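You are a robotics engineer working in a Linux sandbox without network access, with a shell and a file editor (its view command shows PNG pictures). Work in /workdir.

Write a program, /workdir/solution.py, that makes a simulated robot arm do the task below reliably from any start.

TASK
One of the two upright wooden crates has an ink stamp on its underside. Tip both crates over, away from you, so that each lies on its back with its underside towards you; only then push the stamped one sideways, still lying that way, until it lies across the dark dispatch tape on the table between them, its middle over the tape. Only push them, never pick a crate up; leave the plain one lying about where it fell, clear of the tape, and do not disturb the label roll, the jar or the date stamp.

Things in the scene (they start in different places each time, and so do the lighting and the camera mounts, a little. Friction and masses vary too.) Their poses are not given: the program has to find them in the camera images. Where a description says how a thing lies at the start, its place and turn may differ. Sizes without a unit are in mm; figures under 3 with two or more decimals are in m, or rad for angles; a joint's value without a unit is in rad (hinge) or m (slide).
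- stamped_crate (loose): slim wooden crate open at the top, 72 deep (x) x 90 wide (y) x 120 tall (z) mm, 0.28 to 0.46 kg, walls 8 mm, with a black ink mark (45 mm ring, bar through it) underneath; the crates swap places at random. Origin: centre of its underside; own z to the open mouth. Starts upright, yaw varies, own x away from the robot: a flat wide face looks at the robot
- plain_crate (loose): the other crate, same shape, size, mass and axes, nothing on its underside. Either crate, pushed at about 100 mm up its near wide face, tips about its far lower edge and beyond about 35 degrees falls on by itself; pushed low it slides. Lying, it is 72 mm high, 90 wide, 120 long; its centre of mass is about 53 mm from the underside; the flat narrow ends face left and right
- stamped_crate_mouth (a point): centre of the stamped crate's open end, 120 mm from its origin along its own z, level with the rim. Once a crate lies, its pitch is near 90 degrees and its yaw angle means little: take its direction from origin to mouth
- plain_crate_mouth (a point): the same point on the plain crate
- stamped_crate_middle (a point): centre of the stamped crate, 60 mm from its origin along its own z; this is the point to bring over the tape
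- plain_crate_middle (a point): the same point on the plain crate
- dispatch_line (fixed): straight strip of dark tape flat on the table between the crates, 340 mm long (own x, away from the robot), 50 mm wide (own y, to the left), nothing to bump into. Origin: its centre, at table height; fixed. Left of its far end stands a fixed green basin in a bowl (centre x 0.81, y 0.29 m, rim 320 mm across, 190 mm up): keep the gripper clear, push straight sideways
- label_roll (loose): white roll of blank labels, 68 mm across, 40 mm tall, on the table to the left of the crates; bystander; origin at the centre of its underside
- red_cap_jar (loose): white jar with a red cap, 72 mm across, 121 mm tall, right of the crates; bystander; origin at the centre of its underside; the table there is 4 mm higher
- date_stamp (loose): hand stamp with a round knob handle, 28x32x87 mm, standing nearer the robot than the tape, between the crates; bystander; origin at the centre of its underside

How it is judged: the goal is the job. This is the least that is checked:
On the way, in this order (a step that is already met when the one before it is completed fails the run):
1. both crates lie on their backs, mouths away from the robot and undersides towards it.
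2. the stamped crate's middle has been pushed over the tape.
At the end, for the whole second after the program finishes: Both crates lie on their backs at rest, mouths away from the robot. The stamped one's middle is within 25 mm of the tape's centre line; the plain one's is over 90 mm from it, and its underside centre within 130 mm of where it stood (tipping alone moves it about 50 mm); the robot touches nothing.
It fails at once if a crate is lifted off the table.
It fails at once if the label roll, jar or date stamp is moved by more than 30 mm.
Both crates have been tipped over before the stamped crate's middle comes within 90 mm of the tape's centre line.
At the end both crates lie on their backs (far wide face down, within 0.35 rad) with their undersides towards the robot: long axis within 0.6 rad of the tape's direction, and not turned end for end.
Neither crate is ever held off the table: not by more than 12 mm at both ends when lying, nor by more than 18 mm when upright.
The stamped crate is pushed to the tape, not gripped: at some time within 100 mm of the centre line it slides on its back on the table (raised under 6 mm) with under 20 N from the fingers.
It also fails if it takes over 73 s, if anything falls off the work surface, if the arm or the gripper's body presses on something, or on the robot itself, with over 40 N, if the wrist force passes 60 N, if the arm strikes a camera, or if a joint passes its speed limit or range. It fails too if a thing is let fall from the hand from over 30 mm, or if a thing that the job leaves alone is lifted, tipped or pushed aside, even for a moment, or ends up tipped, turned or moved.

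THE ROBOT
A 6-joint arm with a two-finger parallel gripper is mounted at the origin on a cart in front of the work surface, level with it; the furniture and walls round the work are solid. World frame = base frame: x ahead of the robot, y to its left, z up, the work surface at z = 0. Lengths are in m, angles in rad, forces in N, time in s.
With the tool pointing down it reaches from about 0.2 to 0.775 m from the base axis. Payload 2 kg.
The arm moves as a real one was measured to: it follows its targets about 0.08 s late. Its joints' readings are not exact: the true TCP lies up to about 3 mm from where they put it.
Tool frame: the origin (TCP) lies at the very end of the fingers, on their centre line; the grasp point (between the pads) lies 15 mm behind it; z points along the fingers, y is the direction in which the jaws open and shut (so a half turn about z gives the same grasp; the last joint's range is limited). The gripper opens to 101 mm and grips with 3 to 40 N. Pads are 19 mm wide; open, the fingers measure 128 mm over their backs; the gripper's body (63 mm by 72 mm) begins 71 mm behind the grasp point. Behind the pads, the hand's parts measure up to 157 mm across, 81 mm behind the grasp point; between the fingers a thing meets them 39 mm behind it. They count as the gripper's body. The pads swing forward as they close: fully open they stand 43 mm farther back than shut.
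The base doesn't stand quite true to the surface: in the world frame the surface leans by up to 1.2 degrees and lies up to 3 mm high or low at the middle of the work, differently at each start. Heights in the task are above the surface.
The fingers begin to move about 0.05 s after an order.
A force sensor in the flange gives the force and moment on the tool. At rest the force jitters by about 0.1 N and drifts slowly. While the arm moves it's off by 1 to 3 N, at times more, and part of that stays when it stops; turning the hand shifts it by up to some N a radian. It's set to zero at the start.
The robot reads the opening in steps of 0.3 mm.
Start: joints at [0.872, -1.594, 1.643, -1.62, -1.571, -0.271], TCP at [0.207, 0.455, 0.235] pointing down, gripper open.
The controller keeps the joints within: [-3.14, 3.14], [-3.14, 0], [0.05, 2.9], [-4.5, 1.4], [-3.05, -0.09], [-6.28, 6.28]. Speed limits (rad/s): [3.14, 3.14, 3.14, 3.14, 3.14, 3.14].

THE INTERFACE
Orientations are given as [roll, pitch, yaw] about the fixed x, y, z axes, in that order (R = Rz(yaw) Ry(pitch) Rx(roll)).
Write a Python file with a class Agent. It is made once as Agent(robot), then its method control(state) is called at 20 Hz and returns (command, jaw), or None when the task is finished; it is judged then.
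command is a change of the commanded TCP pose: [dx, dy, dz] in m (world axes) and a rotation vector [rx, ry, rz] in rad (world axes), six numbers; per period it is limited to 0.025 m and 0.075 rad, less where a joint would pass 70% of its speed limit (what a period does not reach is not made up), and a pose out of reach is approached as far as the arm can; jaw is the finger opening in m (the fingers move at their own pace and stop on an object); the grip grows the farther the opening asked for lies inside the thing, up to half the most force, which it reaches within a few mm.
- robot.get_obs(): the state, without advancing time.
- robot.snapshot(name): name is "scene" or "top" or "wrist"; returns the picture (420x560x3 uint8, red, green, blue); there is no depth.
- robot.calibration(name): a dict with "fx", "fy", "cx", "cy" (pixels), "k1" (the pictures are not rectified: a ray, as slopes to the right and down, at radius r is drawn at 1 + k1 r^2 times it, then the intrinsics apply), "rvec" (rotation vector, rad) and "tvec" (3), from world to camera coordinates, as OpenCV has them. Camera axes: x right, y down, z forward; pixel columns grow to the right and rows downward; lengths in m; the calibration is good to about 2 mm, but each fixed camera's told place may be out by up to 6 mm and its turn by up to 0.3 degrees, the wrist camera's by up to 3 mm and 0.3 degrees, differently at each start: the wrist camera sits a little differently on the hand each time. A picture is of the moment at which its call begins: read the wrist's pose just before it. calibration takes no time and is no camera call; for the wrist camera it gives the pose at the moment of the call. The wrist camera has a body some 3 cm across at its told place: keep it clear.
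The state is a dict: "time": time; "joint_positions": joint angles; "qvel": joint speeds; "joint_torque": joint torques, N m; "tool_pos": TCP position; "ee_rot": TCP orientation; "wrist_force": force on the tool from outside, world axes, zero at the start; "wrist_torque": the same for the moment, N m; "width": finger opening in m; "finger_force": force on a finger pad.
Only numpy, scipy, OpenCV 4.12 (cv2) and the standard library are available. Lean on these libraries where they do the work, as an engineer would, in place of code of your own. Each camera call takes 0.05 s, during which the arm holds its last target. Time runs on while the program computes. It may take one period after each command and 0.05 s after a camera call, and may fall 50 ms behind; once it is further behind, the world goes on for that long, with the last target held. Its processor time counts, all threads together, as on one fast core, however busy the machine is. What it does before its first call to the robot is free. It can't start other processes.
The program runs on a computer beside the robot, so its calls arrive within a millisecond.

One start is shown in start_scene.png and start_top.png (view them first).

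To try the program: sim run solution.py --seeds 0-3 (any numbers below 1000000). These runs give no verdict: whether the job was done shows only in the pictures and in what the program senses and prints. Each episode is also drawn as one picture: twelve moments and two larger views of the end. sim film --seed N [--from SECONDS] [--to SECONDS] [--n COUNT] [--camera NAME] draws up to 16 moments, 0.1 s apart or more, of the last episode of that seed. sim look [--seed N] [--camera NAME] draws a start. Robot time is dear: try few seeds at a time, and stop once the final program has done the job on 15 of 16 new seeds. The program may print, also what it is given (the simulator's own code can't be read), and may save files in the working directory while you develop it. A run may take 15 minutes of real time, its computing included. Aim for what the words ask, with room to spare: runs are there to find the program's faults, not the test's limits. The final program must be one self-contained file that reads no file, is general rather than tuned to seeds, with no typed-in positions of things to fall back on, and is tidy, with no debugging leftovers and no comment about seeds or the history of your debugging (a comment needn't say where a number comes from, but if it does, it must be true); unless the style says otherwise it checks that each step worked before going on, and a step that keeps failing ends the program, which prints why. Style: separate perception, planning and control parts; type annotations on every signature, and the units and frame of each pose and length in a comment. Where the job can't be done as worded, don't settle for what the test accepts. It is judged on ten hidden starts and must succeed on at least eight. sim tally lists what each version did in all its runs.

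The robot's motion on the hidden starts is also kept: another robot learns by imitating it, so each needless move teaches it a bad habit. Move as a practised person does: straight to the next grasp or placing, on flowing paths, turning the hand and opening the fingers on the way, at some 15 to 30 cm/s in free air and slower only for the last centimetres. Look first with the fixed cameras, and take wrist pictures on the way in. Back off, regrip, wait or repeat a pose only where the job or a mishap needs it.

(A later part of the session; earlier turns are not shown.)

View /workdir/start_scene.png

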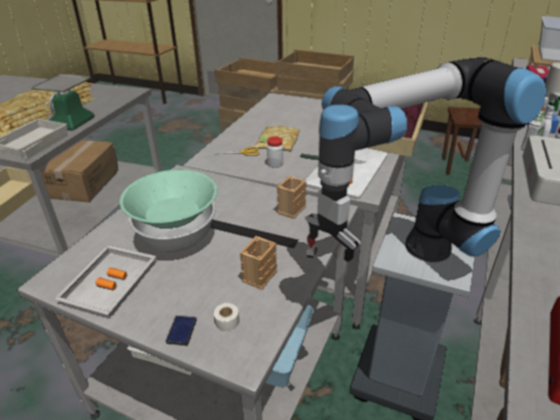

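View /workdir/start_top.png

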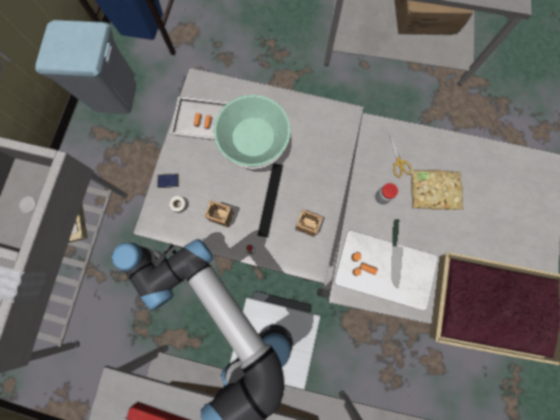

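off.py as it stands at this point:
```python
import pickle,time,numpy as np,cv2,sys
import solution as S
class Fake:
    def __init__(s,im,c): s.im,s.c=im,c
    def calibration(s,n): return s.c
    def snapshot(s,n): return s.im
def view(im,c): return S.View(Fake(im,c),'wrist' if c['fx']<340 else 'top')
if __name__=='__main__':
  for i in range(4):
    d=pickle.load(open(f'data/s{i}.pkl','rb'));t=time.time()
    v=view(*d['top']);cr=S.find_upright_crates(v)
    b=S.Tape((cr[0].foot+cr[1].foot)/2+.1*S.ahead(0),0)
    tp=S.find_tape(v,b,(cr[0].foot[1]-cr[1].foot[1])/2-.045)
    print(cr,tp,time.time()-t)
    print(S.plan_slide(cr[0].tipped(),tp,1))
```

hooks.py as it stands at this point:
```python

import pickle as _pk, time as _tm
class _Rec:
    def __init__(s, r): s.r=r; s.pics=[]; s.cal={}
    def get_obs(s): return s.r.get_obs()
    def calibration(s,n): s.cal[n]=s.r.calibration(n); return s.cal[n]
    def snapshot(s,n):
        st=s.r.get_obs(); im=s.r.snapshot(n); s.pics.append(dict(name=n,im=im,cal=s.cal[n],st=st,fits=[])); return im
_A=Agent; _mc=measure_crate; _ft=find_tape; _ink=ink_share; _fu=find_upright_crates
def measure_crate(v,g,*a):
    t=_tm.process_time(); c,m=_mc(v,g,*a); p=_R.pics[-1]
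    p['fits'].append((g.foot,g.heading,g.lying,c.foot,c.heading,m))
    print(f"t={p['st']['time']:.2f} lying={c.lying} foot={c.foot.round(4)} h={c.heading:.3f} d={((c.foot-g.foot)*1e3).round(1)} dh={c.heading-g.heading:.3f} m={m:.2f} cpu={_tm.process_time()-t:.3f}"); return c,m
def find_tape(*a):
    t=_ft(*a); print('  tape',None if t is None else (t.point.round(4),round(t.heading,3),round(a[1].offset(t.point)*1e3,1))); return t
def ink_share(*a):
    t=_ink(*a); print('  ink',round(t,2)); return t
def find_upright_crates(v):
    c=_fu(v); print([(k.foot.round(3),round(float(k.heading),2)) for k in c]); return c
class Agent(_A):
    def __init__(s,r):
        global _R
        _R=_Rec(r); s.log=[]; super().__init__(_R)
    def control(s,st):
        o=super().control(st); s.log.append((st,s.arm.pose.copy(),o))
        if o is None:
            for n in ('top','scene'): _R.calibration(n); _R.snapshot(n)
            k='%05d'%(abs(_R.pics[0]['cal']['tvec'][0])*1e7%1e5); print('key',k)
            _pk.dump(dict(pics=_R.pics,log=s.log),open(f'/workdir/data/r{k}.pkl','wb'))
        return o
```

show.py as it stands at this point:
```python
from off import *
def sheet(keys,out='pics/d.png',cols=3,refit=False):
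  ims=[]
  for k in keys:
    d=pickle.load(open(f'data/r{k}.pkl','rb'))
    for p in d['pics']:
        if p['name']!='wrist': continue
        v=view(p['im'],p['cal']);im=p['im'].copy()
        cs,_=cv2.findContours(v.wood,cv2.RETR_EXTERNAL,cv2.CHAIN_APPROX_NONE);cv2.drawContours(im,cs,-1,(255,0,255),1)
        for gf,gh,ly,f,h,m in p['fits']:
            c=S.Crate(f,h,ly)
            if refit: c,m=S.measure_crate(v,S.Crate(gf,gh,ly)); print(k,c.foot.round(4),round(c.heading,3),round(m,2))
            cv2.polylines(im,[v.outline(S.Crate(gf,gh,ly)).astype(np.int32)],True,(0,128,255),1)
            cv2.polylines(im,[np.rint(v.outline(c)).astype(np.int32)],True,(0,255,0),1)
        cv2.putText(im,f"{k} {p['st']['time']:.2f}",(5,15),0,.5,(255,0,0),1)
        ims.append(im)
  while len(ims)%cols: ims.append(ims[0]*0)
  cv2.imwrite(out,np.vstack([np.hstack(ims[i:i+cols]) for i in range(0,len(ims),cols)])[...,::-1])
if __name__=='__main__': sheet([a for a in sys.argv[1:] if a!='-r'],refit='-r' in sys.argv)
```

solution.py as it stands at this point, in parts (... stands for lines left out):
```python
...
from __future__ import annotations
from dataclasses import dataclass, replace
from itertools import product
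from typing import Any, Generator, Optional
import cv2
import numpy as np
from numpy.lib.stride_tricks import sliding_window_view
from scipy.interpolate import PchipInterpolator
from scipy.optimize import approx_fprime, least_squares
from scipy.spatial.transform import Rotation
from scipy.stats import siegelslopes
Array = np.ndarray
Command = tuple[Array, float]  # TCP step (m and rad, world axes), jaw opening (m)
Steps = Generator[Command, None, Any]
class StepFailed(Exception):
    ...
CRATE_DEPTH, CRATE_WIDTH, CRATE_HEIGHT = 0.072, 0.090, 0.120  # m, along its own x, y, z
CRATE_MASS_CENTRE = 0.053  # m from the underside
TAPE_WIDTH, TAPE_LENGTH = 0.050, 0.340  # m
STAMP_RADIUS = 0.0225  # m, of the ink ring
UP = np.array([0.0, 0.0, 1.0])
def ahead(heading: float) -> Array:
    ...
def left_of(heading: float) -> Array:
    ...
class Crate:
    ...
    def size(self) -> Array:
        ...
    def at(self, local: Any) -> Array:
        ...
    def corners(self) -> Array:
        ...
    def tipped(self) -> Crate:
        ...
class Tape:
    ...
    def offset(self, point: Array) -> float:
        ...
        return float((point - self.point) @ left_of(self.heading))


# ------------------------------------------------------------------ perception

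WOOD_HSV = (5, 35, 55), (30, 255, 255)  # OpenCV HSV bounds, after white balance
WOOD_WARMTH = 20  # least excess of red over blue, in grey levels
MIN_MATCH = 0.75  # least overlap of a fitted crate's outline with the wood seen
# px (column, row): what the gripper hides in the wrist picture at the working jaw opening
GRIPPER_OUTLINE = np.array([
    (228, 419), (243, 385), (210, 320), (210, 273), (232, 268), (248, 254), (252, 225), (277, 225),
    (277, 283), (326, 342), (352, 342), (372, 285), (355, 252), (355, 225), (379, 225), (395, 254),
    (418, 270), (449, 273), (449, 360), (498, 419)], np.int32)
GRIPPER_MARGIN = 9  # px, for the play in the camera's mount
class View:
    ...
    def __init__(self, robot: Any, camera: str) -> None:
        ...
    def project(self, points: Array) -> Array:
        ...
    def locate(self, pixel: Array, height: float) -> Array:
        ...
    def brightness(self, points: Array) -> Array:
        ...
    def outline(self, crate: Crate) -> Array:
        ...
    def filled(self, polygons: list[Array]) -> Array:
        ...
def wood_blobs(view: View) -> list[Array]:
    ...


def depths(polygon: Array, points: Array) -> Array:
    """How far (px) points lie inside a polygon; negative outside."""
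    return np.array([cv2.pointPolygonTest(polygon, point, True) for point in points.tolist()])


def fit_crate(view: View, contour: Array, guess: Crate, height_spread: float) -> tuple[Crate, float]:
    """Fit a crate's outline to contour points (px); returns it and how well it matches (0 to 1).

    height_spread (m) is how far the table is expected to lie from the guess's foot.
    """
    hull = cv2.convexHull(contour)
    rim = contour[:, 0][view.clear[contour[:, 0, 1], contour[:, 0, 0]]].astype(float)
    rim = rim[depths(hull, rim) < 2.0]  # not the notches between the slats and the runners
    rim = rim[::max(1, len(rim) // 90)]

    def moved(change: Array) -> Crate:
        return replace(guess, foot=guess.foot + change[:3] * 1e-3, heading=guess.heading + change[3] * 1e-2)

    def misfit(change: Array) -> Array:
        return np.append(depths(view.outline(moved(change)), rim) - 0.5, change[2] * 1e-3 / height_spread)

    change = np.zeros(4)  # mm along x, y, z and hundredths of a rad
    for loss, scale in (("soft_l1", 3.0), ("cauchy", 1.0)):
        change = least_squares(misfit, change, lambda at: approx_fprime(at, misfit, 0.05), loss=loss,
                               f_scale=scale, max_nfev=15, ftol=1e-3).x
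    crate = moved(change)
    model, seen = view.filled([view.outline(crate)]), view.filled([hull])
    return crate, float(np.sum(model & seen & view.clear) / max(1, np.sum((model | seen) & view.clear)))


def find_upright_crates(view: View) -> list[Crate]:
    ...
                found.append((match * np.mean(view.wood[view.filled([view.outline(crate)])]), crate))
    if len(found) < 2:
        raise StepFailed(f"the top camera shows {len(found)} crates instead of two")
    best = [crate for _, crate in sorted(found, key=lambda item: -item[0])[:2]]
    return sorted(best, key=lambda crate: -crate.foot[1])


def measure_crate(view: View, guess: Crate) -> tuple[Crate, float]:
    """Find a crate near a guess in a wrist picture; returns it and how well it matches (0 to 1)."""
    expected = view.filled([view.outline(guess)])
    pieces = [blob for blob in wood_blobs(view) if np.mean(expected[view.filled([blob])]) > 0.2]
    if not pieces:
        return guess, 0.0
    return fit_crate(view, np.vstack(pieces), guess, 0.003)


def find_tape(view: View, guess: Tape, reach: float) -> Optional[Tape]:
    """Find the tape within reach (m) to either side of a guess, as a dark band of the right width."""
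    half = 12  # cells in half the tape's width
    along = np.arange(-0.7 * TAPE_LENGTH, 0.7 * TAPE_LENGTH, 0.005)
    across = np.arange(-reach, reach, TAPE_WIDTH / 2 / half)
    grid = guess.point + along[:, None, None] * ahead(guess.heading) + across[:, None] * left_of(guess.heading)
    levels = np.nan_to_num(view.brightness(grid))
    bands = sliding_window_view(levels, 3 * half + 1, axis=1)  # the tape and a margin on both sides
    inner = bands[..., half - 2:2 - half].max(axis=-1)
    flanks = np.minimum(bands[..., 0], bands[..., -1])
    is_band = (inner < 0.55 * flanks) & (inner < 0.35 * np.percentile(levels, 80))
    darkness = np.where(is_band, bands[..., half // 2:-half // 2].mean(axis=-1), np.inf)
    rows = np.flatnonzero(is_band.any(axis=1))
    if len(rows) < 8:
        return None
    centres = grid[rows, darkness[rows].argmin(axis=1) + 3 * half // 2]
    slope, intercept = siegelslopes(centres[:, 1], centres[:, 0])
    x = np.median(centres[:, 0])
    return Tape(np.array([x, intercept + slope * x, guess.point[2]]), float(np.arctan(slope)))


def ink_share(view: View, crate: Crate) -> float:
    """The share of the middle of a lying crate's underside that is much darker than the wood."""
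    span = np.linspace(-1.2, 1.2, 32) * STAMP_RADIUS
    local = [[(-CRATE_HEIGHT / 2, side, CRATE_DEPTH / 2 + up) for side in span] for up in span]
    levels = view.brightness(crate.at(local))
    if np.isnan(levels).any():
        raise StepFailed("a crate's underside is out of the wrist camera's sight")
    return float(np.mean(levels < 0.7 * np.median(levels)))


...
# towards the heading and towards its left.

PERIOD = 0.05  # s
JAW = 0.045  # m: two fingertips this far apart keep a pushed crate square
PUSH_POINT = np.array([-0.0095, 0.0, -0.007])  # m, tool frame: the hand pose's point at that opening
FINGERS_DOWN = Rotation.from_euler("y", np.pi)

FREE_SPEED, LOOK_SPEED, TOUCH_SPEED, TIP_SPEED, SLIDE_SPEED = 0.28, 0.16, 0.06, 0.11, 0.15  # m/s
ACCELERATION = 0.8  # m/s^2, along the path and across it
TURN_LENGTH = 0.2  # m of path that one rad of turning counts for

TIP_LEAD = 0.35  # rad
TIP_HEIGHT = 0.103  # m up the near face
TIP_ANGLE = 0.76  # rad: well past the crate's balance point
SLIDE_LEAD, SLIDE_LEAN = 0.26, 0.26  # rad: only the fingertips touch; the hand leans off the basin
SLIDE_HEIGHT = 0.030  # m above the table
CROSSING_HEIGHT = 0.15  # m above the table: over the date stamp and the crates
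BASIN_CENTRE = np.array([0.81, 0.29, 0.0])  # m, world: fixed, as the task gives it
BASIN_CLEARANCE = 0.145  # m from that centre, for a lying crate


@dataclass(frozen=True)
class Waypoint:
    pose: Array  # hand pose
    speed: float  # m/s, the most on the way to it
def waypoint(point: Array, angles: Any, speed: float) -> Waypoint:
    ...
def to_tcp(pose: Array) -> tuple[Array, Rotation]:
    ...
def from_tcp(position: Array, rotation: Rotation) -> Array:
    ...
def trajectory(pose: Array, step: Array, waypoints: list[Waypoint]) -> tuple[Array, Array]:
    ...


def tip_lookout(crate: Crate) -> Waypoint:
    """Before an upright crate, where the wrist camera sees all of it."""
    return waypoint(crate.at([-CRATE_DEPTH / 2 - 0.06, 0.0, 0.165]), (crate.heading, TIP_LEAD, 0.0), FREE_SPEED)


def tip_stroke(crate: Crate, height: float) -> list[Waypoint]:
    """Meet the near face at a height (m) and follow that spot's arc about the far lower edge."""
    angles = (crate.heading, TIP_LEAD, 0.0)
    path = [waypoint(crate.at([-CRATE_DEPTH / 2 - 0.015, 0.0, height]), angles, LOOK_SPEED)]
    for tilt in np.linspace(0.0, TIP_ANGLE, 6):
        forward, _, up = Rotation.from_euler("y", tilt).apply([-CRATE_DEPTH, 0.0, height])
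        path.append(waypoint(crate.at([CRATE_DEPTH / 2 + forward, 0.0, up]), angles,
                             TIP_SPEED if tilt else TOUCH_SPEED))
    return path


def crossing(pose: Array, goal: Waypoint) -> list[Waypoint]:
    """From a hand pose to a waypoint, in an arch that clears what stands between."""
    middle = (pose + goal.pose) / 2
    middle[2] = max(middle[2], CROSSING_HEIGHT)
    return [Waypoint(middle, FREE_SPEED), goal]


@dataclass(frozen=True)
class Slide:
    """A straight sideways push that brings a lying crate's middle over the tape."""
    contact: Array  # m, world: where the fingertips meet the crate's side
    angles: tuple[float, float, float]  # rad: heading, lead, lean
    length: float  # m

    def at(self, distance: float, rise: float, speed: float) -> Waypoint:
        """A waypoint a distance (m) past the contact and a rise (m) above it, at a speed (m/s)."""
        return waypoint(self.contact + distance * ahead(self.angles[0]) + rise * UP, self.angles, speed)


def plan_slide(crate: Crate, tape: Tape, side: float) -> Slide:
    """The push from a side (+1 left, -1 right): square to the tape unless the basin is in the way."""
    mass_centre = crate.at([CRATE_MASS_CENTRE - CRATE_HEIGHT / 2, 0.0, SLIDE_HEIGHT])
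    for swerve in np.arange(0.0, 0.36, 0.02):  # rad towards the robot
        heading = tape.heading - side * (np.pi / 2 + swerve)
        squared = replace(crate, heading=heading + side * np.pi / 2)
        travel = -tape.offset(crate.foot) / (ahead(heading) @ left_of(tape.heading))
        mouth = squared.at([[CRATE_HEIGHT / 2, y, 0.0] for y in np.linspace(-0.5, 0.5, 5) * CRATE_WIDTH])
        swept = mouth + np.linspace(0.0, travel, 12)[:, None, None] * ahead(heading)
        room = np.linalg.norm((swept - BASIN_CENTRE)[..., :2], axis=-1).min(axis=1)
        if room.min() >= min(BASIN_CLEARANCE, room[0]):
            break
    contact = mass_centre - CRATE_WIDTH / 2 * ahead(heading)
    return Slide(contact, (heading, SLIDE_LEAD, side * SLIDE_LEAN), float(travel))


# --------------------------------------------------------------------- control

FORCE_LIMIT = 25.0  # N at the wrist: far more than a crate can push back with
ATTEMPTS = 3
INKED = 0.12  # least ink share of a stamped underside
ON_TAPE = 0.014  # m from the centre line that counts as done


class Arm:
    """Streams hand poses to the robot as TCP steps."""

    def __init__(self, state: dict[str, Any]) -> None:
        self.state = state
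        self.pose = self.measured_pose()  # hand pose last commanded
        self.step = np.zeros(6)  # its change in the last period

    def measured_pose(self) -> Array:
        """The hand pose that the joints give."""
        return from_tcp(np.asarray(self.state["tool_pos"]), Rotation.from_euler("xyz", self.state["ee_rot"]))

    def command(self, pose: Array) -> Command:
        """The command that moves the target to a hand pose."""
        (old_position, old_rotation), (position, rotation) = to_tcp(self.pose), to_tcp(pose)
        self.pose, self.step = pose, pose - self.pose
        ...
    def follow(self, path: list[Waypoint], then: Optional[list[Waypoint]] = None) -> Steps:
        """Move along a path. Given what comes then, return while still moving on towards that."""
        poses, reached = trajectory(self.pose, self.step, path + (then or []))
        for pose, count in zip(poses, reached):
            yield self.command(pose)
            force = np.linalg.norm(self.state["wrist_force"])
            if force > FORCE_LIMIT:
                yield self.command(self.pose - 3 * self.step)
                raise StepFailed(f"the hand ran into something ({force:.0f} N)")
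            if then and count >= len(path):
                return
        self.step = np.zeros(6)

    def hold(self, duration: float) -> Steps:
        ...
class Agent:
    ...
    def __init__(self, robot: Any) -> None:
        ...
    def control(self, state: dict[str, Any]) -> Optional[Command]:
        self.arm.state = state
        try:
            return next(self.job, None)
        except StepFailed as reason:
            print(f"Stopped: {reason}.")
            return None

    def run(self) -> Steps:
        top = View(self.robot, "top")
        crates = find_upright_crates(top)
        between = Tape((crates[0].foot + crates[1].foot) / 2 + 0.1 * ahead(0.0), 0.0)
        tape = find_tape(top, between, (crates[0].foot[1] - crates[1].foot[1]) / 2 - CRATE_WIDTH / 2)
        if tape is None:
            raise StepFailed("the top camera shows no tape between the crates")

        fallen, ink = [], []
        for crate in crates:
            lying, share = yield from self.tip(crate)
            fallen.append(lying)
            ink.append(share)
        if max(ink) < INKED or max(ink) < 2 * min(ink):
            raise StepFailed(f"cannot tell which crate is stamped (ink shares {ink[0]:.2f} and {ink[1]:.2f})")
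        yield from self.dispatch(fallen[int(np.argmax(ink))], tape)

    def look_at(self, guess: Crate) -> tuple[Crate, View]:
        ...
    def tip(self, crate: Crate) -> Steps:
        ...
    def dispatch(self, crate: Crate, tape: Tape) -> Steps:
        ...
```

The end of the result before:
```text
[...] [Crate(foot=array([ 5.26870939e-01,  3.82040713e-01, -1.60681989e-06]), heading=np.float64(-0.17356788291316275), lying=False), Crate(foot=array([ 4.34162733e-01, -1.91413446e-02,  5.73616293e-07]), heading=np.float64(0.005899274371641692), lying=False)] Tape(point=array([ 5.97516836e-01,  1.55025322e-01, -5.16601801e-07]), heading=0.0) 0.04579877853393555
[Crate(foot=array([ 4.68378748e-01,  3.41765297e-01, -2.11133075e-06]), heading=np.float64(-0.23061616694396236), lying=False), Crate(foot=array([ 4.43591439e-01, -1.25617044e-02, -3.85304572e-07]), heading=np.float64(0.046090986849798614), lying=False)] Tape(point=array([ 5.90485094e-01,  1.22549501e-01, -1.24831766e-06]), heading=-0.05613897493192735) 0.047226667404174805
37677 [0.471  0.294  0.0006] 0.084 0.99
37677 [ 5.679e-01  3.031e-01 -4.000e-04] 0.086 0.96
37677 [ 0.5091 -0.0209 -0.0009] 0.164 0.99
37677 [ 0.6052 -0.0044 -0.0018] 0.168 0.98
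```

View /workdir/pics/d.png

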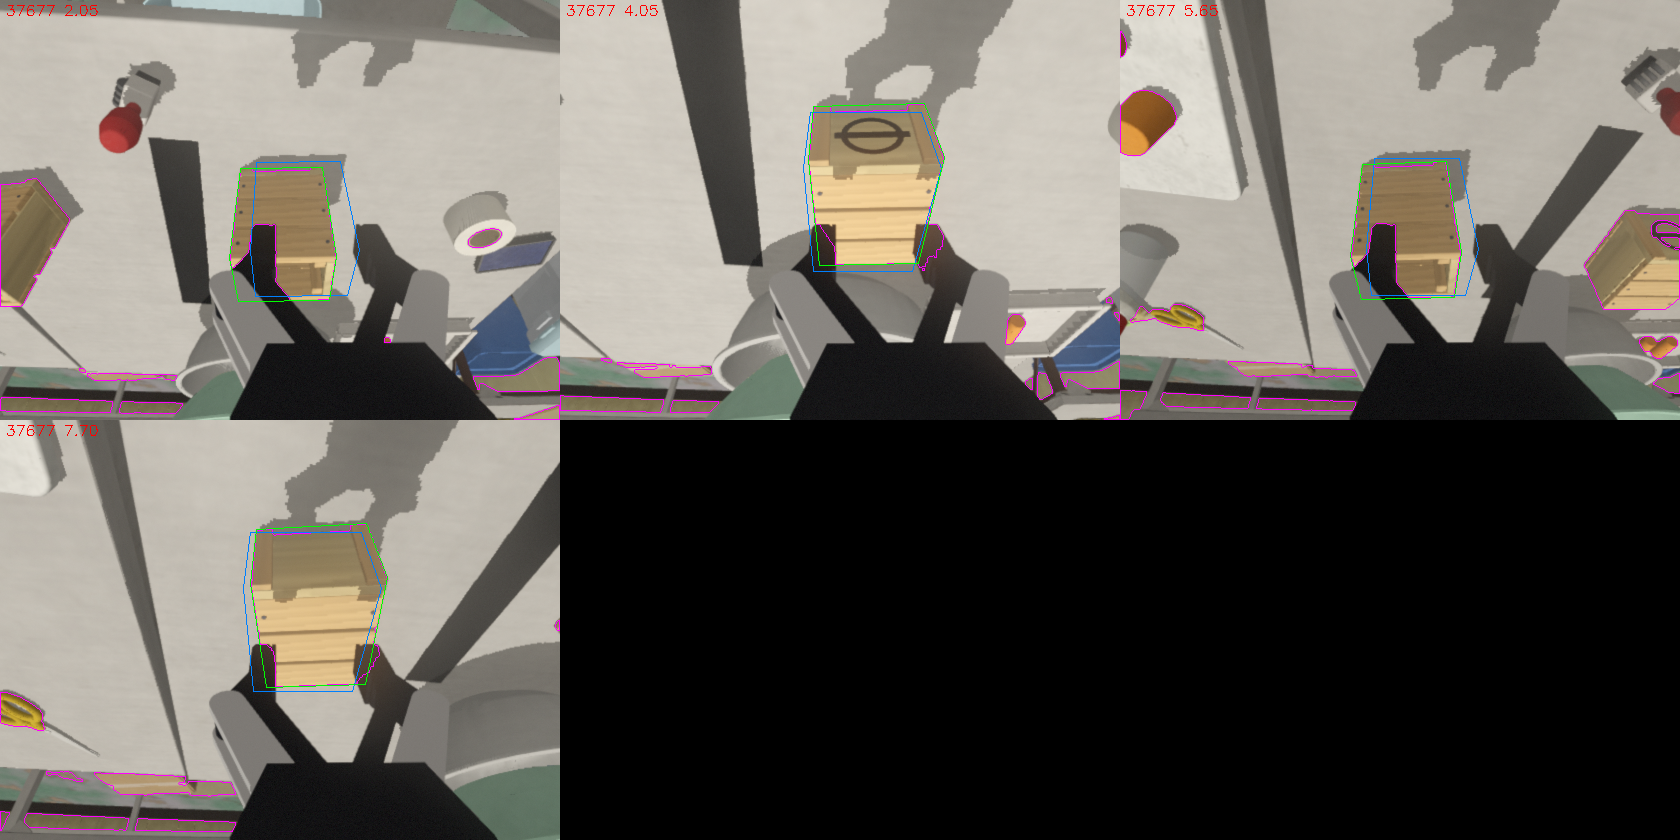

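```bash
cd /workdir; python - <<'E'
s=open('solution.py').read()
a=s.index('def crossing('); b=s.index('# --------------------------------------------------------------------- control')
s=s[:a]+'''def crossing(pose: Array, goal: Waypoint) -> list[Waypoint]:
    """From a hand pose to a waypoint: straight, or bowed round the basin where that is near."""
    line = np.linspace(pose, goal.pose, 21)
    outward = (line[:, :3] - BASIN_CENTRE) * [1.0, 1.0, 0.0]
    room = np.linalg.norm(outward, axis=1)
    i = int(np.argmin(room))
    if room[i] >= HAND_CLEARANCE or not 2 < i < len(line) - 3:
        return [goal]
    return [waypoint(line[i, :3] + outward[i] * (HAND_CLEARANCE / room[i] - 1), line[i, 3:], FREE_SPEED), goal]


def slide_heading(crate: Crate, tape: Tape, side: float) -> tuple[float, float]:
    """Heading (rad) and length (m) of the push to the tape from a side (+1 left, -1 right).

    It is square to the tape, or turned towards the robot if the crate's mouth would meet the basin's bowl.
    """
    for swerve in np.arange(0.0, MAX_SWERVE, 0.02):
        heading = tape.heading - side * (np.pi / 2 + swerve)
        length = abs(tape.offset(crate.foot)) / np.cos(swerve)
        squared = replace(crate, heading=heading + side * np.pi / 2)
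        mouth = squared.at([[CRATE_HEIGHT / 2, y, 0.0] for y in np.linspace(-0.5, 0.5, 5) * CRATE_WIDTH])
        swept = mouth + np.linspace(0.0, length, 12)[:, None, None] * ahead(heading)
        room = np.linalg.norm((swept - BASIN_CENTRE)[..., :2], axis=-1).min(axis=1)
        if room.min() >= min(CRATE_CLEARANCE, room[0]):
            break
    return heading, length


@dataclass(frozen=True)
class Slide:
    push: list[Waypoint]  # from above the crate's outer side, down and along to the tape
    release: list[Waypoint]
    result: Crate  # where it should then lie


def plan_slide(crate: Crate, tape: Tape) -> Slide:
    """Push a lying crate low on its outer side, a fingertip on either side of its centre of mass."""
    side = float(np.sign(tape.offset(crate.foot)))
    heading, length = slide_heading(crate, tape, side)
    result = replace(crate, foot=crate.foot + length * ahead(heading), heading=heading + side * np.pi / 2)
    contact = crate.at([CRATE_MASS_CENTRE - CRATE_HEIGHT / 2, 0.0, SLIDE_HEIGHT]) - CRATE_WIDTH / 2 * ahead(heading)
    gap = 0.012 + 0.055 * abs(np.sin(result.heading - crate.heading))  # m: a skewed crate is met sooner

    def at(distance: float, rise: float, speed: float) -> Waypoint:
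        """A waypoint a distance (m) past the contact and a rise (m) above it, at a speed (m/s)."""
        return waypoint(contact + distance * ahead(heading) + rise * UP,
                        (heading, SLIDE_LEAD, side * SLIDE_LEAN), speed)

    push = [at(-gap, 0.075, FREE_SPEED), at(-gap - 0.012, 0.035, FREE_SPEED), at(-gap, 0.006, APPROACH_SPEED),
            at(0.0, 0.0, TOUCH_SPEED), at(length, 0.0, SLIDE_SPEED)]
    return Slide(push, [at(length - 0.035, 0.07, FREE_SPEED)], result)


'''+s[b:]
s=s.replace('''CROSSING_HEIGHT = 0.15  # m above the table: over the date stamp and the crates
''','''MAX_SWERVE = 0.35  # rad off square to the tape
''').replace('''BASIN_CLEARANCE = 0.145  # m from that centre, for a lying crate''','''CRATE_CLEARANCE, HAND_CLEARANCE = 0.142, 0.245  # m from that centre''').replace("LOOK_SPEED","APPROACH_SPEED").replace("SLIDE_HEIGHT = 0.030","SLIDE_HEIGHT = 0.032")
a=s.index('        fallen, ink = [], []')
s=s[:a]+'''        self.tape = TapeTracker(tape)

        fallen, ink = [], []
        for crate in crates:
            lying, share = yield from self.tip(crate)
            fallen.append(lying)
            ink.append(share)
        if max(ink) < INKED or max(ink) < 2 * min(ink):
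            raise StepFailed(f"cannot tell which crate is stamped (ink shares {ink[0]:.2f} and {ink[1]:.2f})")
        yield from self.dispatch(fallen[int(np.argmax(ink))])

    def look_for(self, guess: Crate) -> tuple[Optional[Crate], View]:
        """Take a wrist picture; measure in it the crate near a guess, if it is there, and the tape."""
        view = View(self.robot, "wrist")
        crate = measure_crate(view, guess)
        if crate is not None:
            self.tape.update(view, crate.foot[2])
        return crate, view

    def tip(self, guess: Crate) -> Steps:
        """Tip a crate onto its back; returns it as it lies, and its underside's ink share."""
        for _ in range(ATTEMPTS):
            yield from self.arm.follow(crossing(self.arm.pose, tip_lookout(guess)), then=tip_stroke(guess))
            crate, _ = self.look_for(guess)
            if crate is None:
                raise StepFailed("the wrist camera does not find the crate that is to be tipped")
            yield from self.arm.follow(tip_stroke(crate))
            for _ in range(ATTEMPTS):
                yield from self.arm.hold(FALL_TIME)
                lying, view = self.look_for(crate.tipped())
                if lying is not None:
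                    return lying, ink_share(view, lying)
            guess = replace(crate, foot=crate.at([CRATE_DEPTH, 0.0, 0.0]))  # it slid before the fingers
        raise StepFailed("a crate slides instead of tipping")

    def dispatch(self, crate: Crate) -> Steps:
        """Push a lying crate sideways until its middle is over the tape."""
        for _ in range(ATTEMPTS):
            slide = plan_slide(crate, self.tape.line)
            yield from self.arm.follow(crossing(self.arm.pose, slide.push[0]) + slide.push[1:])
            yield from self.arm.follow(slide.release)
            crate, _ = self.look_for(slide.result)
            if crate is None:
                raise StepFailed("the stamped crate does not lie where it was pushed to")
            if abs(crate.heading - self.tape.line.heading) > MAX_SKEW:
                raise StepFailed("the stamped crate has turned away from the tape's direction")
            if abs(self.tape.line.offset(crate.foot)) < ON_TAPE:
                return
        raise StepFailed("the stamped crate does not come to lie over the tape")
'''
s=s.replace("tape between the crates\")\n\n        self.tape","tape between the crates\")\n        self.tape")
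s=s.replace("def tip_stroke(crate: Crate, height: float)","def tip_stroke(crate: Crate)").replace("Meet the near face at a height (m) and","Meet the near face high up and").replace("0.0, height]), angles","0.0, TIP_HEIGHT]), angles").replace("[-CRATE_DEPTH, 0.0, height]","[-CRATE_DEPTH, 0.0, TIP_HEIGHT]")
s=s.replace("ON_TAPE = 0.014  # m from the centre line that counts as done","ON_TAPE = 0.014  # m from the centre line that counts as done\nMAX_SKEW = 0.5  # rad off the tape's direction\nFALL_TIME = 0.2  # s that a crate needs to come to rest after the stroke")
s=s.replace('''-> tuple[Crate, float]:
    """Find a crate near a guess in a wrist picture; returns it and how well it matches (0 to 1)."""''','''-> Optional[Crate]:
    """The crate near a guess in a wrist picture; None unless it rests on the table the way the guess does."""''')
s=s.replace('''        return guess, 0.0
    return fit_crate(view, np.vstack(pieces), guess, 0.003)
''','''        return None
    crate, match = fit_crate(view, np.vstack(pieces), guess, 0.003)
    return crate if match > MIN_MATCH and abs(crate.foot[2] - guess.foot[2]) < 0.018 else None
''')
s=s.replace("MIN_MATCH = 0.75","MIN_MATCH = 0.8")
s=s.replace('''def ink_share''','''class TapeTracker:
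    """The tape: its heading from the top camera, its place from the closer wrist pictures."""

    def __init__(self, line: Tape) -> None:
        self.line = line
        self.origin = line
        self.offsets: list[float] = []  # m to the left of the top camera's line

    def update(self, view: View, height: float) -> None:
        """Add a wrist picture in which the table lies at z = height (m)."""
        seen = find_tape(view, replace(self.line, point=np.append(self.line.point[:2], height)), 0.07)
        if seen is not None:
            self.offsets.append(self.origin.offset(seen.point))
            shift = np.median(self.offsets) * left_of(self.origin.heading)
            self.line = replace(self.origin, point=self.origin.point + shift)


def ink_share''')
s=s.replace('''        for pose, count in zip(poses, reached):
            yield self.command(pose)
            force = np.linalg.norm(self.state["wrist_force"])''','''        unloaded = np.array(self.state["wrist_force"])  # N: the sensor's zero wanders as the hand turns
        for pose, count in zip(poses, reached):
            yield self.command(pose)
            force = np.linalg.norm(self.state["wrist_force"] - unloaded)''')
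open('solution.py','w').write(s)
h=open('hooks.py').read()
a=h.index('def measure_crate'); b=h.index('def find_tape')
h=h[:a]+'''_fc=fit_crate
def fit_crate(v,k,g,hs):
    t=_tm.process_time(); c,m=_fc(v,k,g,hs); p=_R.pics[-1]
    if p['name']=='wrist':
        p['fits'].append((g.foot,g.heading,g.lying,c.foot,c.heading,m))
        off=_AG.tape.line.offset(c.foot)
        print(f"t={p['st']['time']:.2f} ly={int(c.lying)} foot={c.foot.round(3)} h={c.heading:.2f} d={((c.foot-g.foot)*1e3).round(1)} dh={c.heading-g.heading:.2f} m={m:.2f} off={off*1e3:.0f}",end=' ')
    return c,m
'''+h[b:]
h=h.replace("global _R","global _R,_AG\n        _AG=s").replace("print('  tape',None if t is None else (t.point.round(4),round(t.heading,3),round(a[1].offset(t.point)*1e3,1)))","print('| tape',None if t is None else f'{t.point[:2].round(3)} h={t.heading:.3f} d={a[1].offset(t.point)*1e3:.1f}')")
open('hooks.py','w').write(h)
t=open('show.py').read().replace("c,m=S.measure_crate(v,S.Crate(gf,gh,ly)); print(k,c.foot.round(4),round(c.heading,3),round(m,2))","c=S.measure_crate(v,S.Crate(gf,gh,ly)) or c; print(k,c.foot.round(4),round(c.heading,3))").replace("cols=3","cols=5")
t=t.replace("np.vstack([np.hstack(ims[i:i+cols]) for i in range(0,len(ims),cols)])[...,::-1])","cv2.resize(np.vstack([np.hstack(ims[i:i+cols]) for i in range(0,len(ims),cols)])[...,::-1],None,fx=.7,fy=.7,interpolation=cv2.INTER_AREA))")
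open('show.py','w').write(t)
E
cat solution.py hooks.py > dev.py;  sim run dev.py --seeds 0-1
```

```text
seed 0: ran (15.3 s)
  peaks (forces smoothed over 0.04 s; joint_speed as a share of its limit): {'wrist_N': 8.18, 'joint_speed': 0.5}
  printed:
    [(array([ 0.539,  0.425, -0.   ]), 0.04), (array([ 0.485, -0.092,  0.   ]), -0.17)]
    | tape [0.591 0.182] h=0.083 d=15.3
    t=2.15 ly=0 foot=[0.535 0.42  0.007] h=0.02 d=[-3.5 -4.7  7.1] dh=-0.02 m=0.99 off=243 | tape [0.608 0.182] h=0.083 d=-1.2
    t=4.05 ly=1 foot=[0.63  0.424 0.008] h=0.02 d=[-0.5  1.4  1. ] dh=0.00 m=0.99 off=239 | tape [0.73  0.193] h=0.083 d=0.8
      ink 0.0
    t=6.35 ly=0 foot=[ 0.483 -0.091  0.   ] h=-0.20 d=[-1.9  1.3  0. ] dh=-0.03 m=1.00 off=-262 | tape [0.653 0.187] h=0.083 d=0.8
    t=8.40 ly=1 foot=[ 0.576 -0.11   0.001] h=-0.20 d=[-0.3  0.3  1. ] dh=0.00 m=1.00 off=-289 | tape None
      ink 0.32
    t=13.85 ly=1 foot=[0.534 0.182 0.004] h=0.09 d=[-18.    4.1   2.6] dh=0.01 m=0.99 off=6 | tape [0.665 0.192] h=0.083 d=5.0
    key 25445
seed 1: ran (13.95 s)
  peaks (forces smoothed over 0.04 s; joint_speed as a share of its limit): {'wrist_N': 4.41, 'joint_speed': 0.51}
  printed:
    [(array([ 0.464,  0.307, -0.   ]), 0.1), (array([ 0.503, -0.011,  0.   ]), 0.16)]
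    | tape [0.566 0.183] h=-0.042 d=35.2
    t=2.15 ly=0 foot=[0.471 0.294 0.001] h=0.09 d=[  7.  -12.8   0.5] dh=-0.01 m=0.99 off=107 | tape [0.577 0.171] h=-0.042 d=-11.7
    t=4.15 ly=1 foot=[ 0.568  0.303 -0.001] h=0.08 d=[ 1.2  0.2 -1.2] dh=-0.01 m=0.97 off=131 | tape [0.592 0.171] h=-0.042 d=0.8
      ink 0.27
    t=5.75 ly=0 foot=[ 0.509 -0.021 -0.001] h=0.17 d=[ 5.7 -9.4 -1.2] dh=0.01 m=0.99 off=-195 | tape [0.766 0.196] h=-0.042 d=32.1
    t=7.80 ly=1 foot=[ 0.606 -0.004 -0.002] h=0.17 d=[ 2.1  0.3 -0.5] dh=-0.00 m=0.97 off=-175 | tape [0.782 0.159] h=0.542 d=-4.5
      ink 0.0
    t=12.50 ly=1 foot=[ 0.552  0.168 -0.   ] h=-0.03 d=[-10.9  -4.    0.5] dh=0.01 m=0.95 off=-4 | tape [0.445 0.174] h=-0.042 d=-3.3
    key 37677
seed 0 drawn, picture: /workdir/pics/film_12_0.png
seed 1 drawn, picture: /workdir/pics/film_12_1.png
2 run
```

```bash
cd /workdir; python show.py 25445 37677
```

View /workdir/pics/d.png

View /workdir/pics/film_12_0.png

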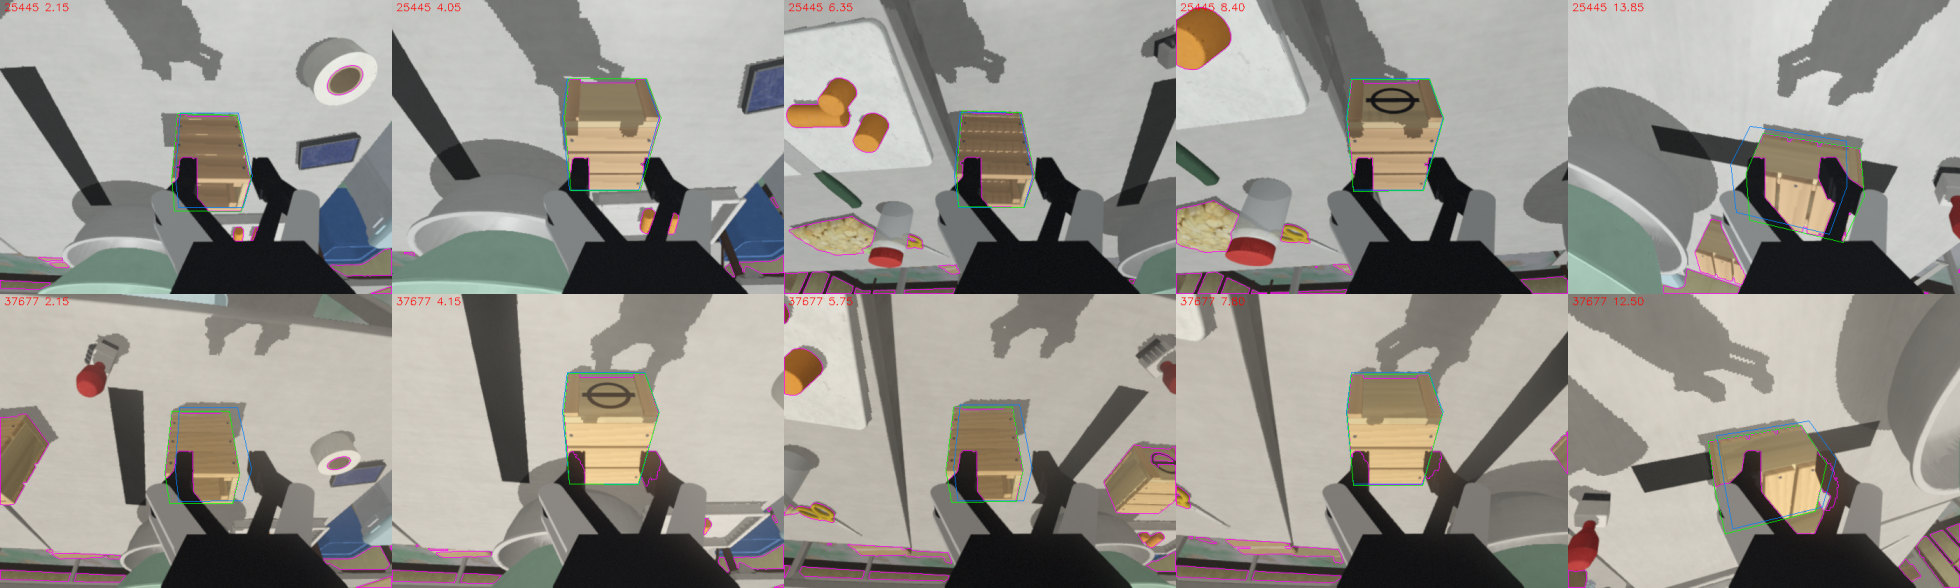

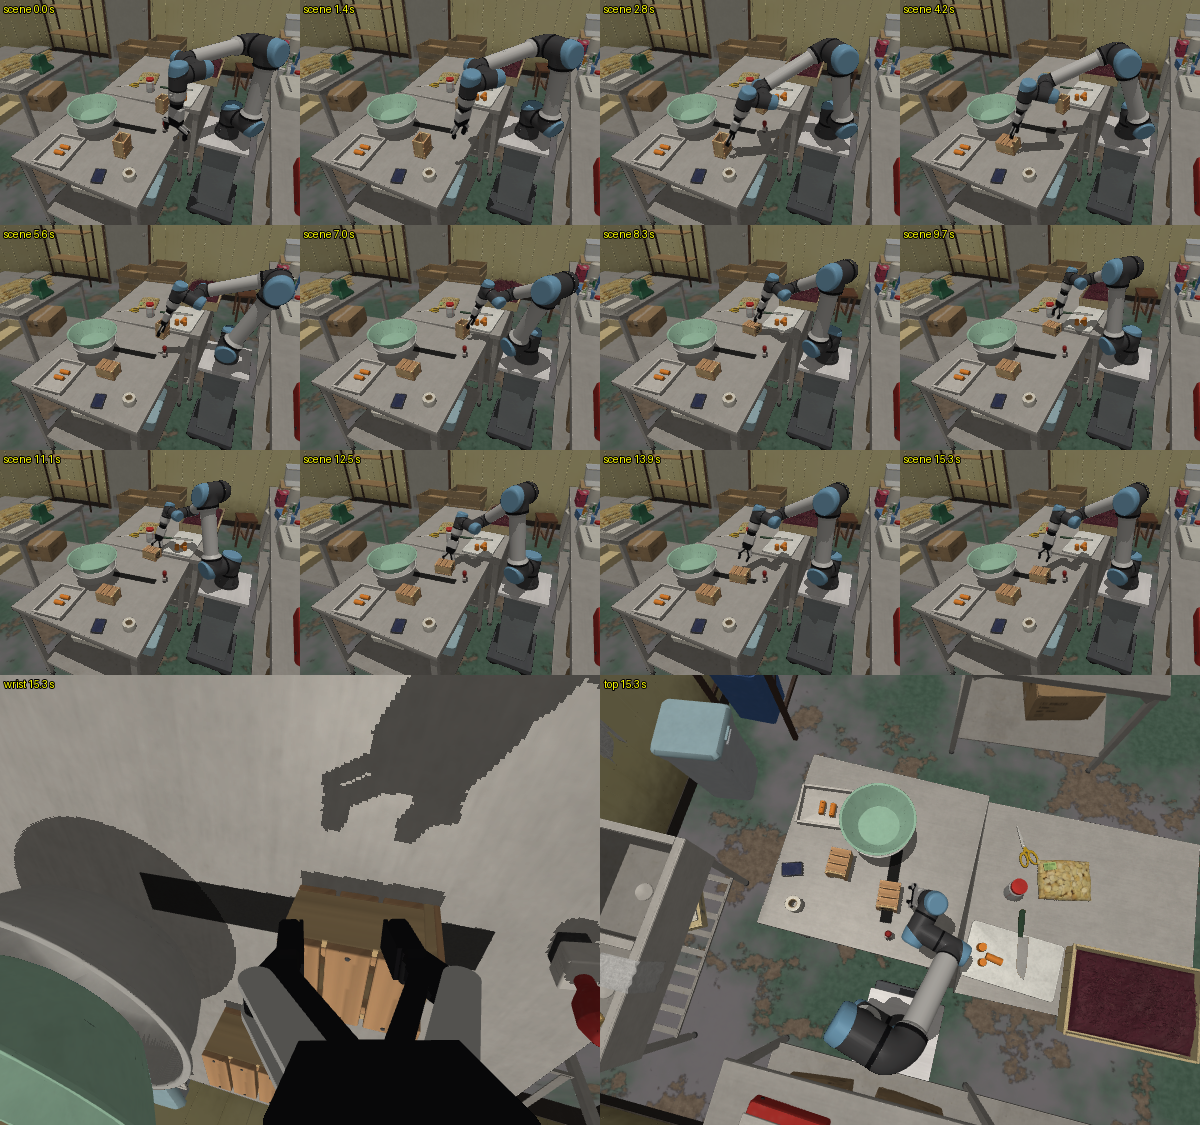

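```bash
cd /workdir; cat > pl.py <<'E'
from off import *
from scipy.spatial.transform import Rotation as R
np.set_printoptions(suppress=True,linewidth=200)
d=pickle.load(open(f'data/r{sys.argv[1]}.pkl','rb'));pm=None
for st,pose,c in d['log']:
    m=S.from_tcp(st['tool_pos'],R.from_euler('xyz',st['ee_rot']))
    if pm is not None and float(sys.argv[2])<st['time']<float(sys.argv[3]): print(f"{st['time']:.2f}",m.round(3),f"v={np.linalg.norm(m[:3]-pm[:3])/(st['time']-pt):.2f}",st['wrist_force'].round(1),round(st['finger_force'],1))
    pm,pt=m,st['time']
E
python pl.py 25445 8.3 14; sim film --seed 0 --from 9.8 --to 12 --n 12 --camera wrist
```

```text
8.35 [ 0.536 -0.102  0.124 -0.205  0.35   0.   ] v=0.00 [-7.5 -6.4 -1.3] 0.0
8.40 [ 0.536 -0.102  0.124 -0.205  0.35   0.   ] v=0.00 [-7.5 -6.4 -1.7] 0.0
8.50 [ 0.536 -0.102  0.124 -0.204  0.35  -0.   ] v=0.00 [-7.2 -5.9 -1.7] 0.0
8.55 [ 0.536 -0.102  0.124 -0.198  0.35  -0.001] v=0.00 [-7.4 -5.9 -1.9] 0.0
8.60 [ 0.537 -0.102  0.124 -0.188  0.349 -0.002] v=0.00 [-7.  -6.3 -2.2] 0.0
8.65 [ 0.537 -0.103  0.124 -0.169  0.348 -0.005] v=0.01 [-7.2 -6.9 -2.4] 0.0
8.70 [ 0.538 -0.103  0.124 -0.139  0.347 -0.009] v=0.01 [-7.2 -6.4 -1.6] 0.0
8.75 [ 0.538 -0.103  0.124 -0.1    0.345 -0.015] v=0.02 [-6.2 -5.8 -2.1] 0.0
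8.80 [ 0.539 -0.104  0.124 -0.051  0.342 -0.022] v=0.02 [-6.4 -6.1 -2.4] 0.0
8.85 [ 0.54  -0.105  0.124  0.007  0.34  -0.03 ] v=0.03 [-7.6 -6.4 -2.6] 0.0
8.90 [ 0.541 -0.106  0.124  0.072  0.336 -0.039] v=0.03 [-6.8 -8.2 -2.3] 0.0
8.95 [ 0.543 -0.108  0.124  0.139  0.333 -0.048] v=0.04 [-8.3 -8.7 -2.3] 0.0
9.00 [ 0.544 -0.109  0.124  0.207  0.33  -0.058] v=0.04 [-6.8 -8.9 -1.1] 0.0
9.05 [ 0.545 -0.11   0.124  0.276  0.326 -0.067] v=0.04 [-7.2 -9.2 -1.7] 0.0
9.10 [ 0.547 -0.112  0.124  0.345  0.323 -0.077] v=0.04 [-6.5 -8.9 -2.1] 0.0
9.15 [ 0.548 -0.113  0.124  0.413  0.32  -0.086] v=0.04 [-5.2 -8.9 -1.3] 0.0
9.20 [ 0.549 -0.115  0.124  0.482  0.317 -0.096] v=0.04 [ -5.3 -10.1  -2.2] 0.0
9.25 [ 0.551 -0.116  0.124  0.55   0.313 -0.106] v=0.04 [-5.1 -9.8 -1.4] 0.0
9.30 [ 0.552 -0.118  0.124  0.619  0.31  -0.115] v=0.04 [ -5.1 -10.3  -2.2] 0.0
9.35 [ 0.553 -0.12   0.123  0.687  0.307 -0.125] v=0.04 [ -3.9 -10.2  -2. ] 0.0
9.40 [ 0.555 -0.122  0.123  0.755  0.303 -0.134] v=0.05 [ -5.3 -10.8  -0.7] 0.0
9.45 [ 0.556 -0.124  0.123  0.823  0.3   -0.144] v=0.05 [ -3.6 -10.5  -0.8] 0.0
9.50 [ 0.557 -0.126  0.123  0.892  0.297 -0.153] v=0.05 [ -4.1 -10.5  -1.4] 0.0
9.55 [ 0.558 -0.128  0.123  0.96   0.293 -0.163] v=0.05 [ -3.1 -10.7  -1.9] 0.0
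9.60 [ 0.56  -0.13   0.122  1.027  0.29  -0.172] v=0.06 [ -1.5 -11.9  -0.1] 0.0
9.65 [ 0.561 -0.133  0.122  1.095  0.287 -0.182] v=0.06 [ -1.7 -12.2  -1. ] 0.0
9.70 [ 0.563 -0.136  0.121  1.163  0.284 -0.191] v=0.06 [ -1.7 -10.8  -1.6] 0.0
9.75 [ 0.564 -0.139  0.121  1.23   0.28  -0.2  ] v=0.07 [ -1.8 -11.8  -1.3] 0.0
9.80 [ 0.565 -0.142  0.12   1.297  0.277 -0.21 ] v=0.07 [ -1.  -10.7  -0.7] 0.0
9.85 [ 0.567 -0.146  0.119  1.363  0.274 -0.219] v=0.08 [ -0.8 -10.9  -0.4] 0.0
9.90 [ 0.568 -0.15   0.118  1.428  0.271 -0.228] v=0.09 [ -1.2 -10.1  -1.4] 0.0
9.95 [ 0.57  -0.155  0.117  1.491  0.268 -0.237] v=0.10 [ -0.2 -10.5  -1.6] 0.0
10.00 [ 0.571 -0.16   0.116  1.546  0.265 -0.245] v=0.11 [  0.5 -10.   -1.8] 0.0
10.05 [ 0.573 -0.165  0.114  1.59   0.263 -0.251] v=0.12 [ 0.8 -9.7 -1.2] 0.0
10.10 [ 0.574 -0.171  0.112  1.622  0.261 -0.256] v=0.12 [  1.9 -11.1  -0.6] 0.0
10.15 [ 0.575 -0.176  0.11   1.641  0.261 -0.258] v=0.11 [  1.5 -10.6  -1.6] 0.0
10.20 [ 0.575 -0.18   0.108  1.649  0.26  -0.259] v=0.09 [  0.7 -11.1  -1.2] 0.0
10.25 [ 0.576 -0.183  0.106  1.652  0.26  -0.26 ] v=0.08 [  0.2 -10.7   0.3] 0.0
10.30 [ 0.576 -0.185  0.101  1.653  0.259 -0.26 ] v=0.10 [  1.3 -11.2   0.8] 0.0
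10.35 [ 0.576 -0.188  0.095  1.654  0.259 -0.261] v=0.14 [  1.  -11.9  -0.2] 0.0
10.40 [ 0.577 -0.19   0.086  1.654  0.259 -0.261] v=0.18 [  0.9 -10.6   0.1] 0.0
10.45 [ 0.577 -0.192  0.077  1.654  0.26  -0.26 ] v=0.19 [  0.9 -10.7  -1.7] 0.0
10.50 [ 0.577 -0.192  0.068  1.654  0.26  -0.26 ] v=0.18 [  1.2 -12.2  -0.3] 0.0
10.55 [ 0.576 -0.191  0.059  1.654  0.26  -0.26 ] v=0.16 [  1.6 -11.8  -0.4] 0.0
10.60 [ 0.576 -0.189  0.052  1.654  0.26  -0.26 ] v=0.16 [  1.7 -12.   -1.1] 0.0
10.65 [ 0.576 -0.186  0.046  1.654  0.26  -0.26 ] v=0.14 [  1.7 -11.8  -1.1] 0.0
10.70 [ 0.576 -0.183  0.041  1.654  0.261 -0.259] v=0.11 [  1.9 -11.3  -0.8] 0.0
10.75 [ 0.575 -0.18   0.039  1.654  0.261 -0.259] v=0.08 [  0.6 -11.8  -1. ] 0.0
10.80 [ 0.575 -0.178  0.037  1.654  0.261 -0.26 ] v=0.06 [  0.7 -12.   -1. ] 0.0
10.85 [ 0.575 -0.175  0.036  1.654  0.26  -0.26 ] v=0.06 [  0.8 -11.6  -1.3] 0.0
10.90 [ 0.575 -0.172  0.036  1.654  0.26  -0.26 ] v=0.06 [  1.7 -11.6  -1.3] 0.0
10.95 [ 0.575 -0.169  0.035  1.654  0.26  -0.26 ] v=0.06 [  1.8 -11.7  -1.5] 0.0
11.00 [ 0.574 -0.166  0.034  1.654  0.26  -0.26 ] v=0.06 [  1.5 -11.5  -1.8] 0.0
11.05 [ 0.574 -0.163  0.034  1.654  0.259 -0.26 ] v=0.06 [  2.7 -15.    0.6] 1.5
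11.10 [ 0.574 -0.161  0.034  1.654  0.259 -0.261] v=0.05 [  2.1 -15.6   0.1] 1.5
11.15 [ 0.574 -0.158  0.033  1.654  0.259 -0.261] v=0.06 [  1.8 -14.7  -0.2] 1.5
11.20 [ 0.574 -0.154  0.033  1.654  0.259 -0.261] v=0.07 [  1.9 -14.8  -0.2] 1.6
11.25 [ 0.573 -0.15   0.033  1.654  0.259 -0.261] v=0.09 [  2.6 -15.7   1.1] 1.7
11.30 [ 0.573 -0.144  0.033  1.654  0.259 -0.261] v=0.12 [  2.3 -16.1   1.5] 1.8
11.35 [ 0.572 -0.137  0.033  1.654  0.259 -0.261] v=0.14 [  2.1 -15.1   1.3] 1.7
11.40 [ 0.572 -0.13   0.033  1.654  0.259 -0.261] v=0.15 [  3.  -15.6   0.7] 1.7
11.45 [ 0.571 -0.122  0.033  1.654  0.259 -0.261] v=0.15 [  3.  -15.7   0.5] 1.9
11.50 [ 0.57  -0.115  0.033  1.654  0.258 -0.261] v=0.15 [  0.9 -16.4  -0.9] 2.0
11.55 [ 0.57  -0.107  0.033  1.654  0.258 -0.261] v=0.15 [  1.4 -16.3   2. ] 2.5
11.60 [ 0.569 -0.1    0.033  1.654  0.258 -0.261] v=0.15 [  0.8 -16.8   3. ] 2.6
11.65 [ 0.569 -0.092  0.033  1.654  0.258 -0.261] v=0.15 [  2.1 -17.2   4.1] 2.7
11.70 [ 0.568 -0.085  0.034  1.654  0.258 -0.261] v=0.15 [  1.4 -17.9   3.9] 2.9
11.75 [ 0.567 -0.078  0.034  1.654  0.258 -0.261] v=0.15 [  1.8 -18.7   4.2] 3.1
11.80 [ 0.567 -0.07   0.034  1.654  0.258 -0.262] v=0.15 [  1.8 -17.4   4.2] 3.0
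11.85 [ 0.566 -0.063  0.034  1.654  0.258 -0.262] v=0.15 [  1.2 -18.3   4.5] 3.1
11.90 [ 0.566 -0.055  0.034  1.654  0.258 -0.262] v=0.15 [  2.4 -18.2   4. ] 3.1
11.95 [ 0.565 -0.048  0.034  1.654  0.258 -0.262] v=0.15 [  3.2 -18.3   3.4] 3.1
12.00 [ 0.564 -0.04   0.034  1.654  0.258 -0.262] v=0.15 [  2.1 -18.5   3.3] 3.1
12.05 [ 0.564 -0.033  0.034  1.654  0.258 -0.262] v=0.15 [  1.5 -17.3   3.2] 3.1
12.10 [ 0.563 -0.025  0.034  1.654  0.258 -0.262] v=0.15 [  1.5 -17.9   3.7] 3.2
12.15 [ 0.563 -0.018  0.034  1.654  0.258 -0.262] v=0.15 [  2.8 -17.8   3.5] 3.0
12.20 [ 0.562 -0.01   0.034  1.654  0.258 -0.262] v=0.15 [  1.7 -18.    5.1] 3.1
12.25 [ 0.561 -0.003  0.034  1.654  0.258 -0.262] v=0.15 [  1.6 -16.6   4. ] 3.1
12.30 [ 0.561  0.005  0.034  1.654  0.258 -0.262] v=0.15 [  1.4 -17.3   3.4] 3.0
12.35 [ 0.56   0.012  0.034  1.654  0.258 -0.262] v=0.15 [  2.1 -17.    3.9] 3.1
12.40 [ 0.559  0.02   0.034  1.654  0.258 -0.262] v=0.15 [  0.8 -17.3   3. ] 3.1
12.45 [ 0.559  0.027  0.034  1.654  0.258 -0.262] v=0.15 [  0.4 -17.4   4.7] 3.1
12.50 [ 0.558  0.035  0.034  1.654  0.258 -0.262] v=0.15 [  1.8 -16.8   3.8] 3.1
12.55 [ 0.558  0.042  0.034  1.654  0.258 -0.262] v=0.15 [  1.5 -16.7   4.8] 3.0
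12.60 [ 0.557  0.05   0.034  1.654  0.258 -0.262] v=0.15 [  2.1 -16.8   4.6] 3.1
12.65 [ 0.556  0.057  0.034  1.654  0.258 -0.262] v=0.15 [  2.  -17.4   4.4] 3.1
12.70 [ 0.556  0.065  0.034  1.654  0.258 -0.262] v=0.15 [  1.5 -18.4   4.2] 3.2
12.75 [ 0.555  0.072  0.034  1.654  0.258 -0.262] v=0.15 [  0.7 -17.8   4.9] 3.0
12.80 [ 0.554  0.08   0.034  1.654  0.258 -0.262] v=0.15 [  1.5 -17.3   3.8] 3.1
12.85 [ 0.554  0.087  0.034  1.654  0.258 -0.262] v=0.15 [  0.9 -17.5   4.4] 3.1
12.90 [ 0.553  0.094  0.034  1.654  0.258 -0.262] v=0.15 [  1.5 -17.6   3.5] 3.1
12.95 [ 0.553  0.102  0.034  1.654  0.258 -0.262] v=0.15 [  1.7 -18.2   4.1] 2.9
13.00 [ 0.552  0.109  0.034  1.654  0.258 -0.262] v=0.15 [  2.1 -18.3   4.4] 3.1
13.05 [ 0.551  0.117  0.034  1.654  0.258 -0.262] v=0.15 [  2.  -17.3   3.9] 2.9
13.10 [ 0.551  0.123  0.034  1.654  0.258 -0.262] v=0.13 [  1.8 -15.4   2.9] 2.8
13.15 [ 0.55   0.129  0.034  1.654  0.259 -0.262] v=0.10 [  2.4 -15.9   3.1] 2.7
13.20 [ 0.55   0.132  0.033  1.654  0.259 -0.262] v=0.06 [  1.6 -16.2   3.8] 2.7
13.25 [ 0.55   0.133  0.034  1.654  0.259 -0.261] v=0.03 [  1.7 -16.1   2.2] 2.5
13.30 [ 0.55   0.134  0.034  1.654  0.259 -0.26 ] v=0.01 [  1.6 -12.6  -3.4] 0.6
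13.35 [ 0.549  0.133  0.036  1.654  0.26  -0.259] v=0.03 [  1.3 -10.7  -1.9] 0.0
13.40 [ 0.549  0.132  0.039  1.654  0.26  -0.259] v=0.08 [  0.8 -10.3  -2.5] 0.0
13.45 [ 0.549  0.129  0.044  1.654  0.26  -0.259] v=0.12 [ 0.7 -9.6 -1.3] 0.0
13.50 [ 0.55   0.125  0.051  1.654  0.26  -0.259] v=0.16 [ 0.8 -9.9 -2.5] 0.0
13.55 [ 0.55   0.121  0.06   1.654  0.26  -0.259] v=0.20 [  0.7 -10.   -2.2] 0.0
13.60 [ 0.551  0.116  0.07   1.654  0.26  -0.259] v=0.22 [  0.9 -10.7  -2.1] 0.0
13.65 [ 0.551  0.111  0.08   1.654  0.26  -0.26 ] v=0.22 [  0.4 -11.1  -1.3] 0.0
13.70 [ 0.552  0.107  0.088  1.654  0.26  -0.261] v=0.18 [  1.2 -11.5  -0.9] 0.0
13.75 [ 0.552  0.104  0.094  1.654  0.26  -0.261] v=0.14 [  1.1 -10.9  -0.4] 0.0
13.80 [ 0.552  0.102  0.099  1.654  0.26  -0.261] v=0.10 [  0.8 -12.    0.2] 0.0
13.85 [ 0.552  0.1    0.102  1.654  0.26  -0.261] v=0.06 [  0.7 -11.   -0.1] 0.0
picture: /workdir/pics/part_0_0.png
```

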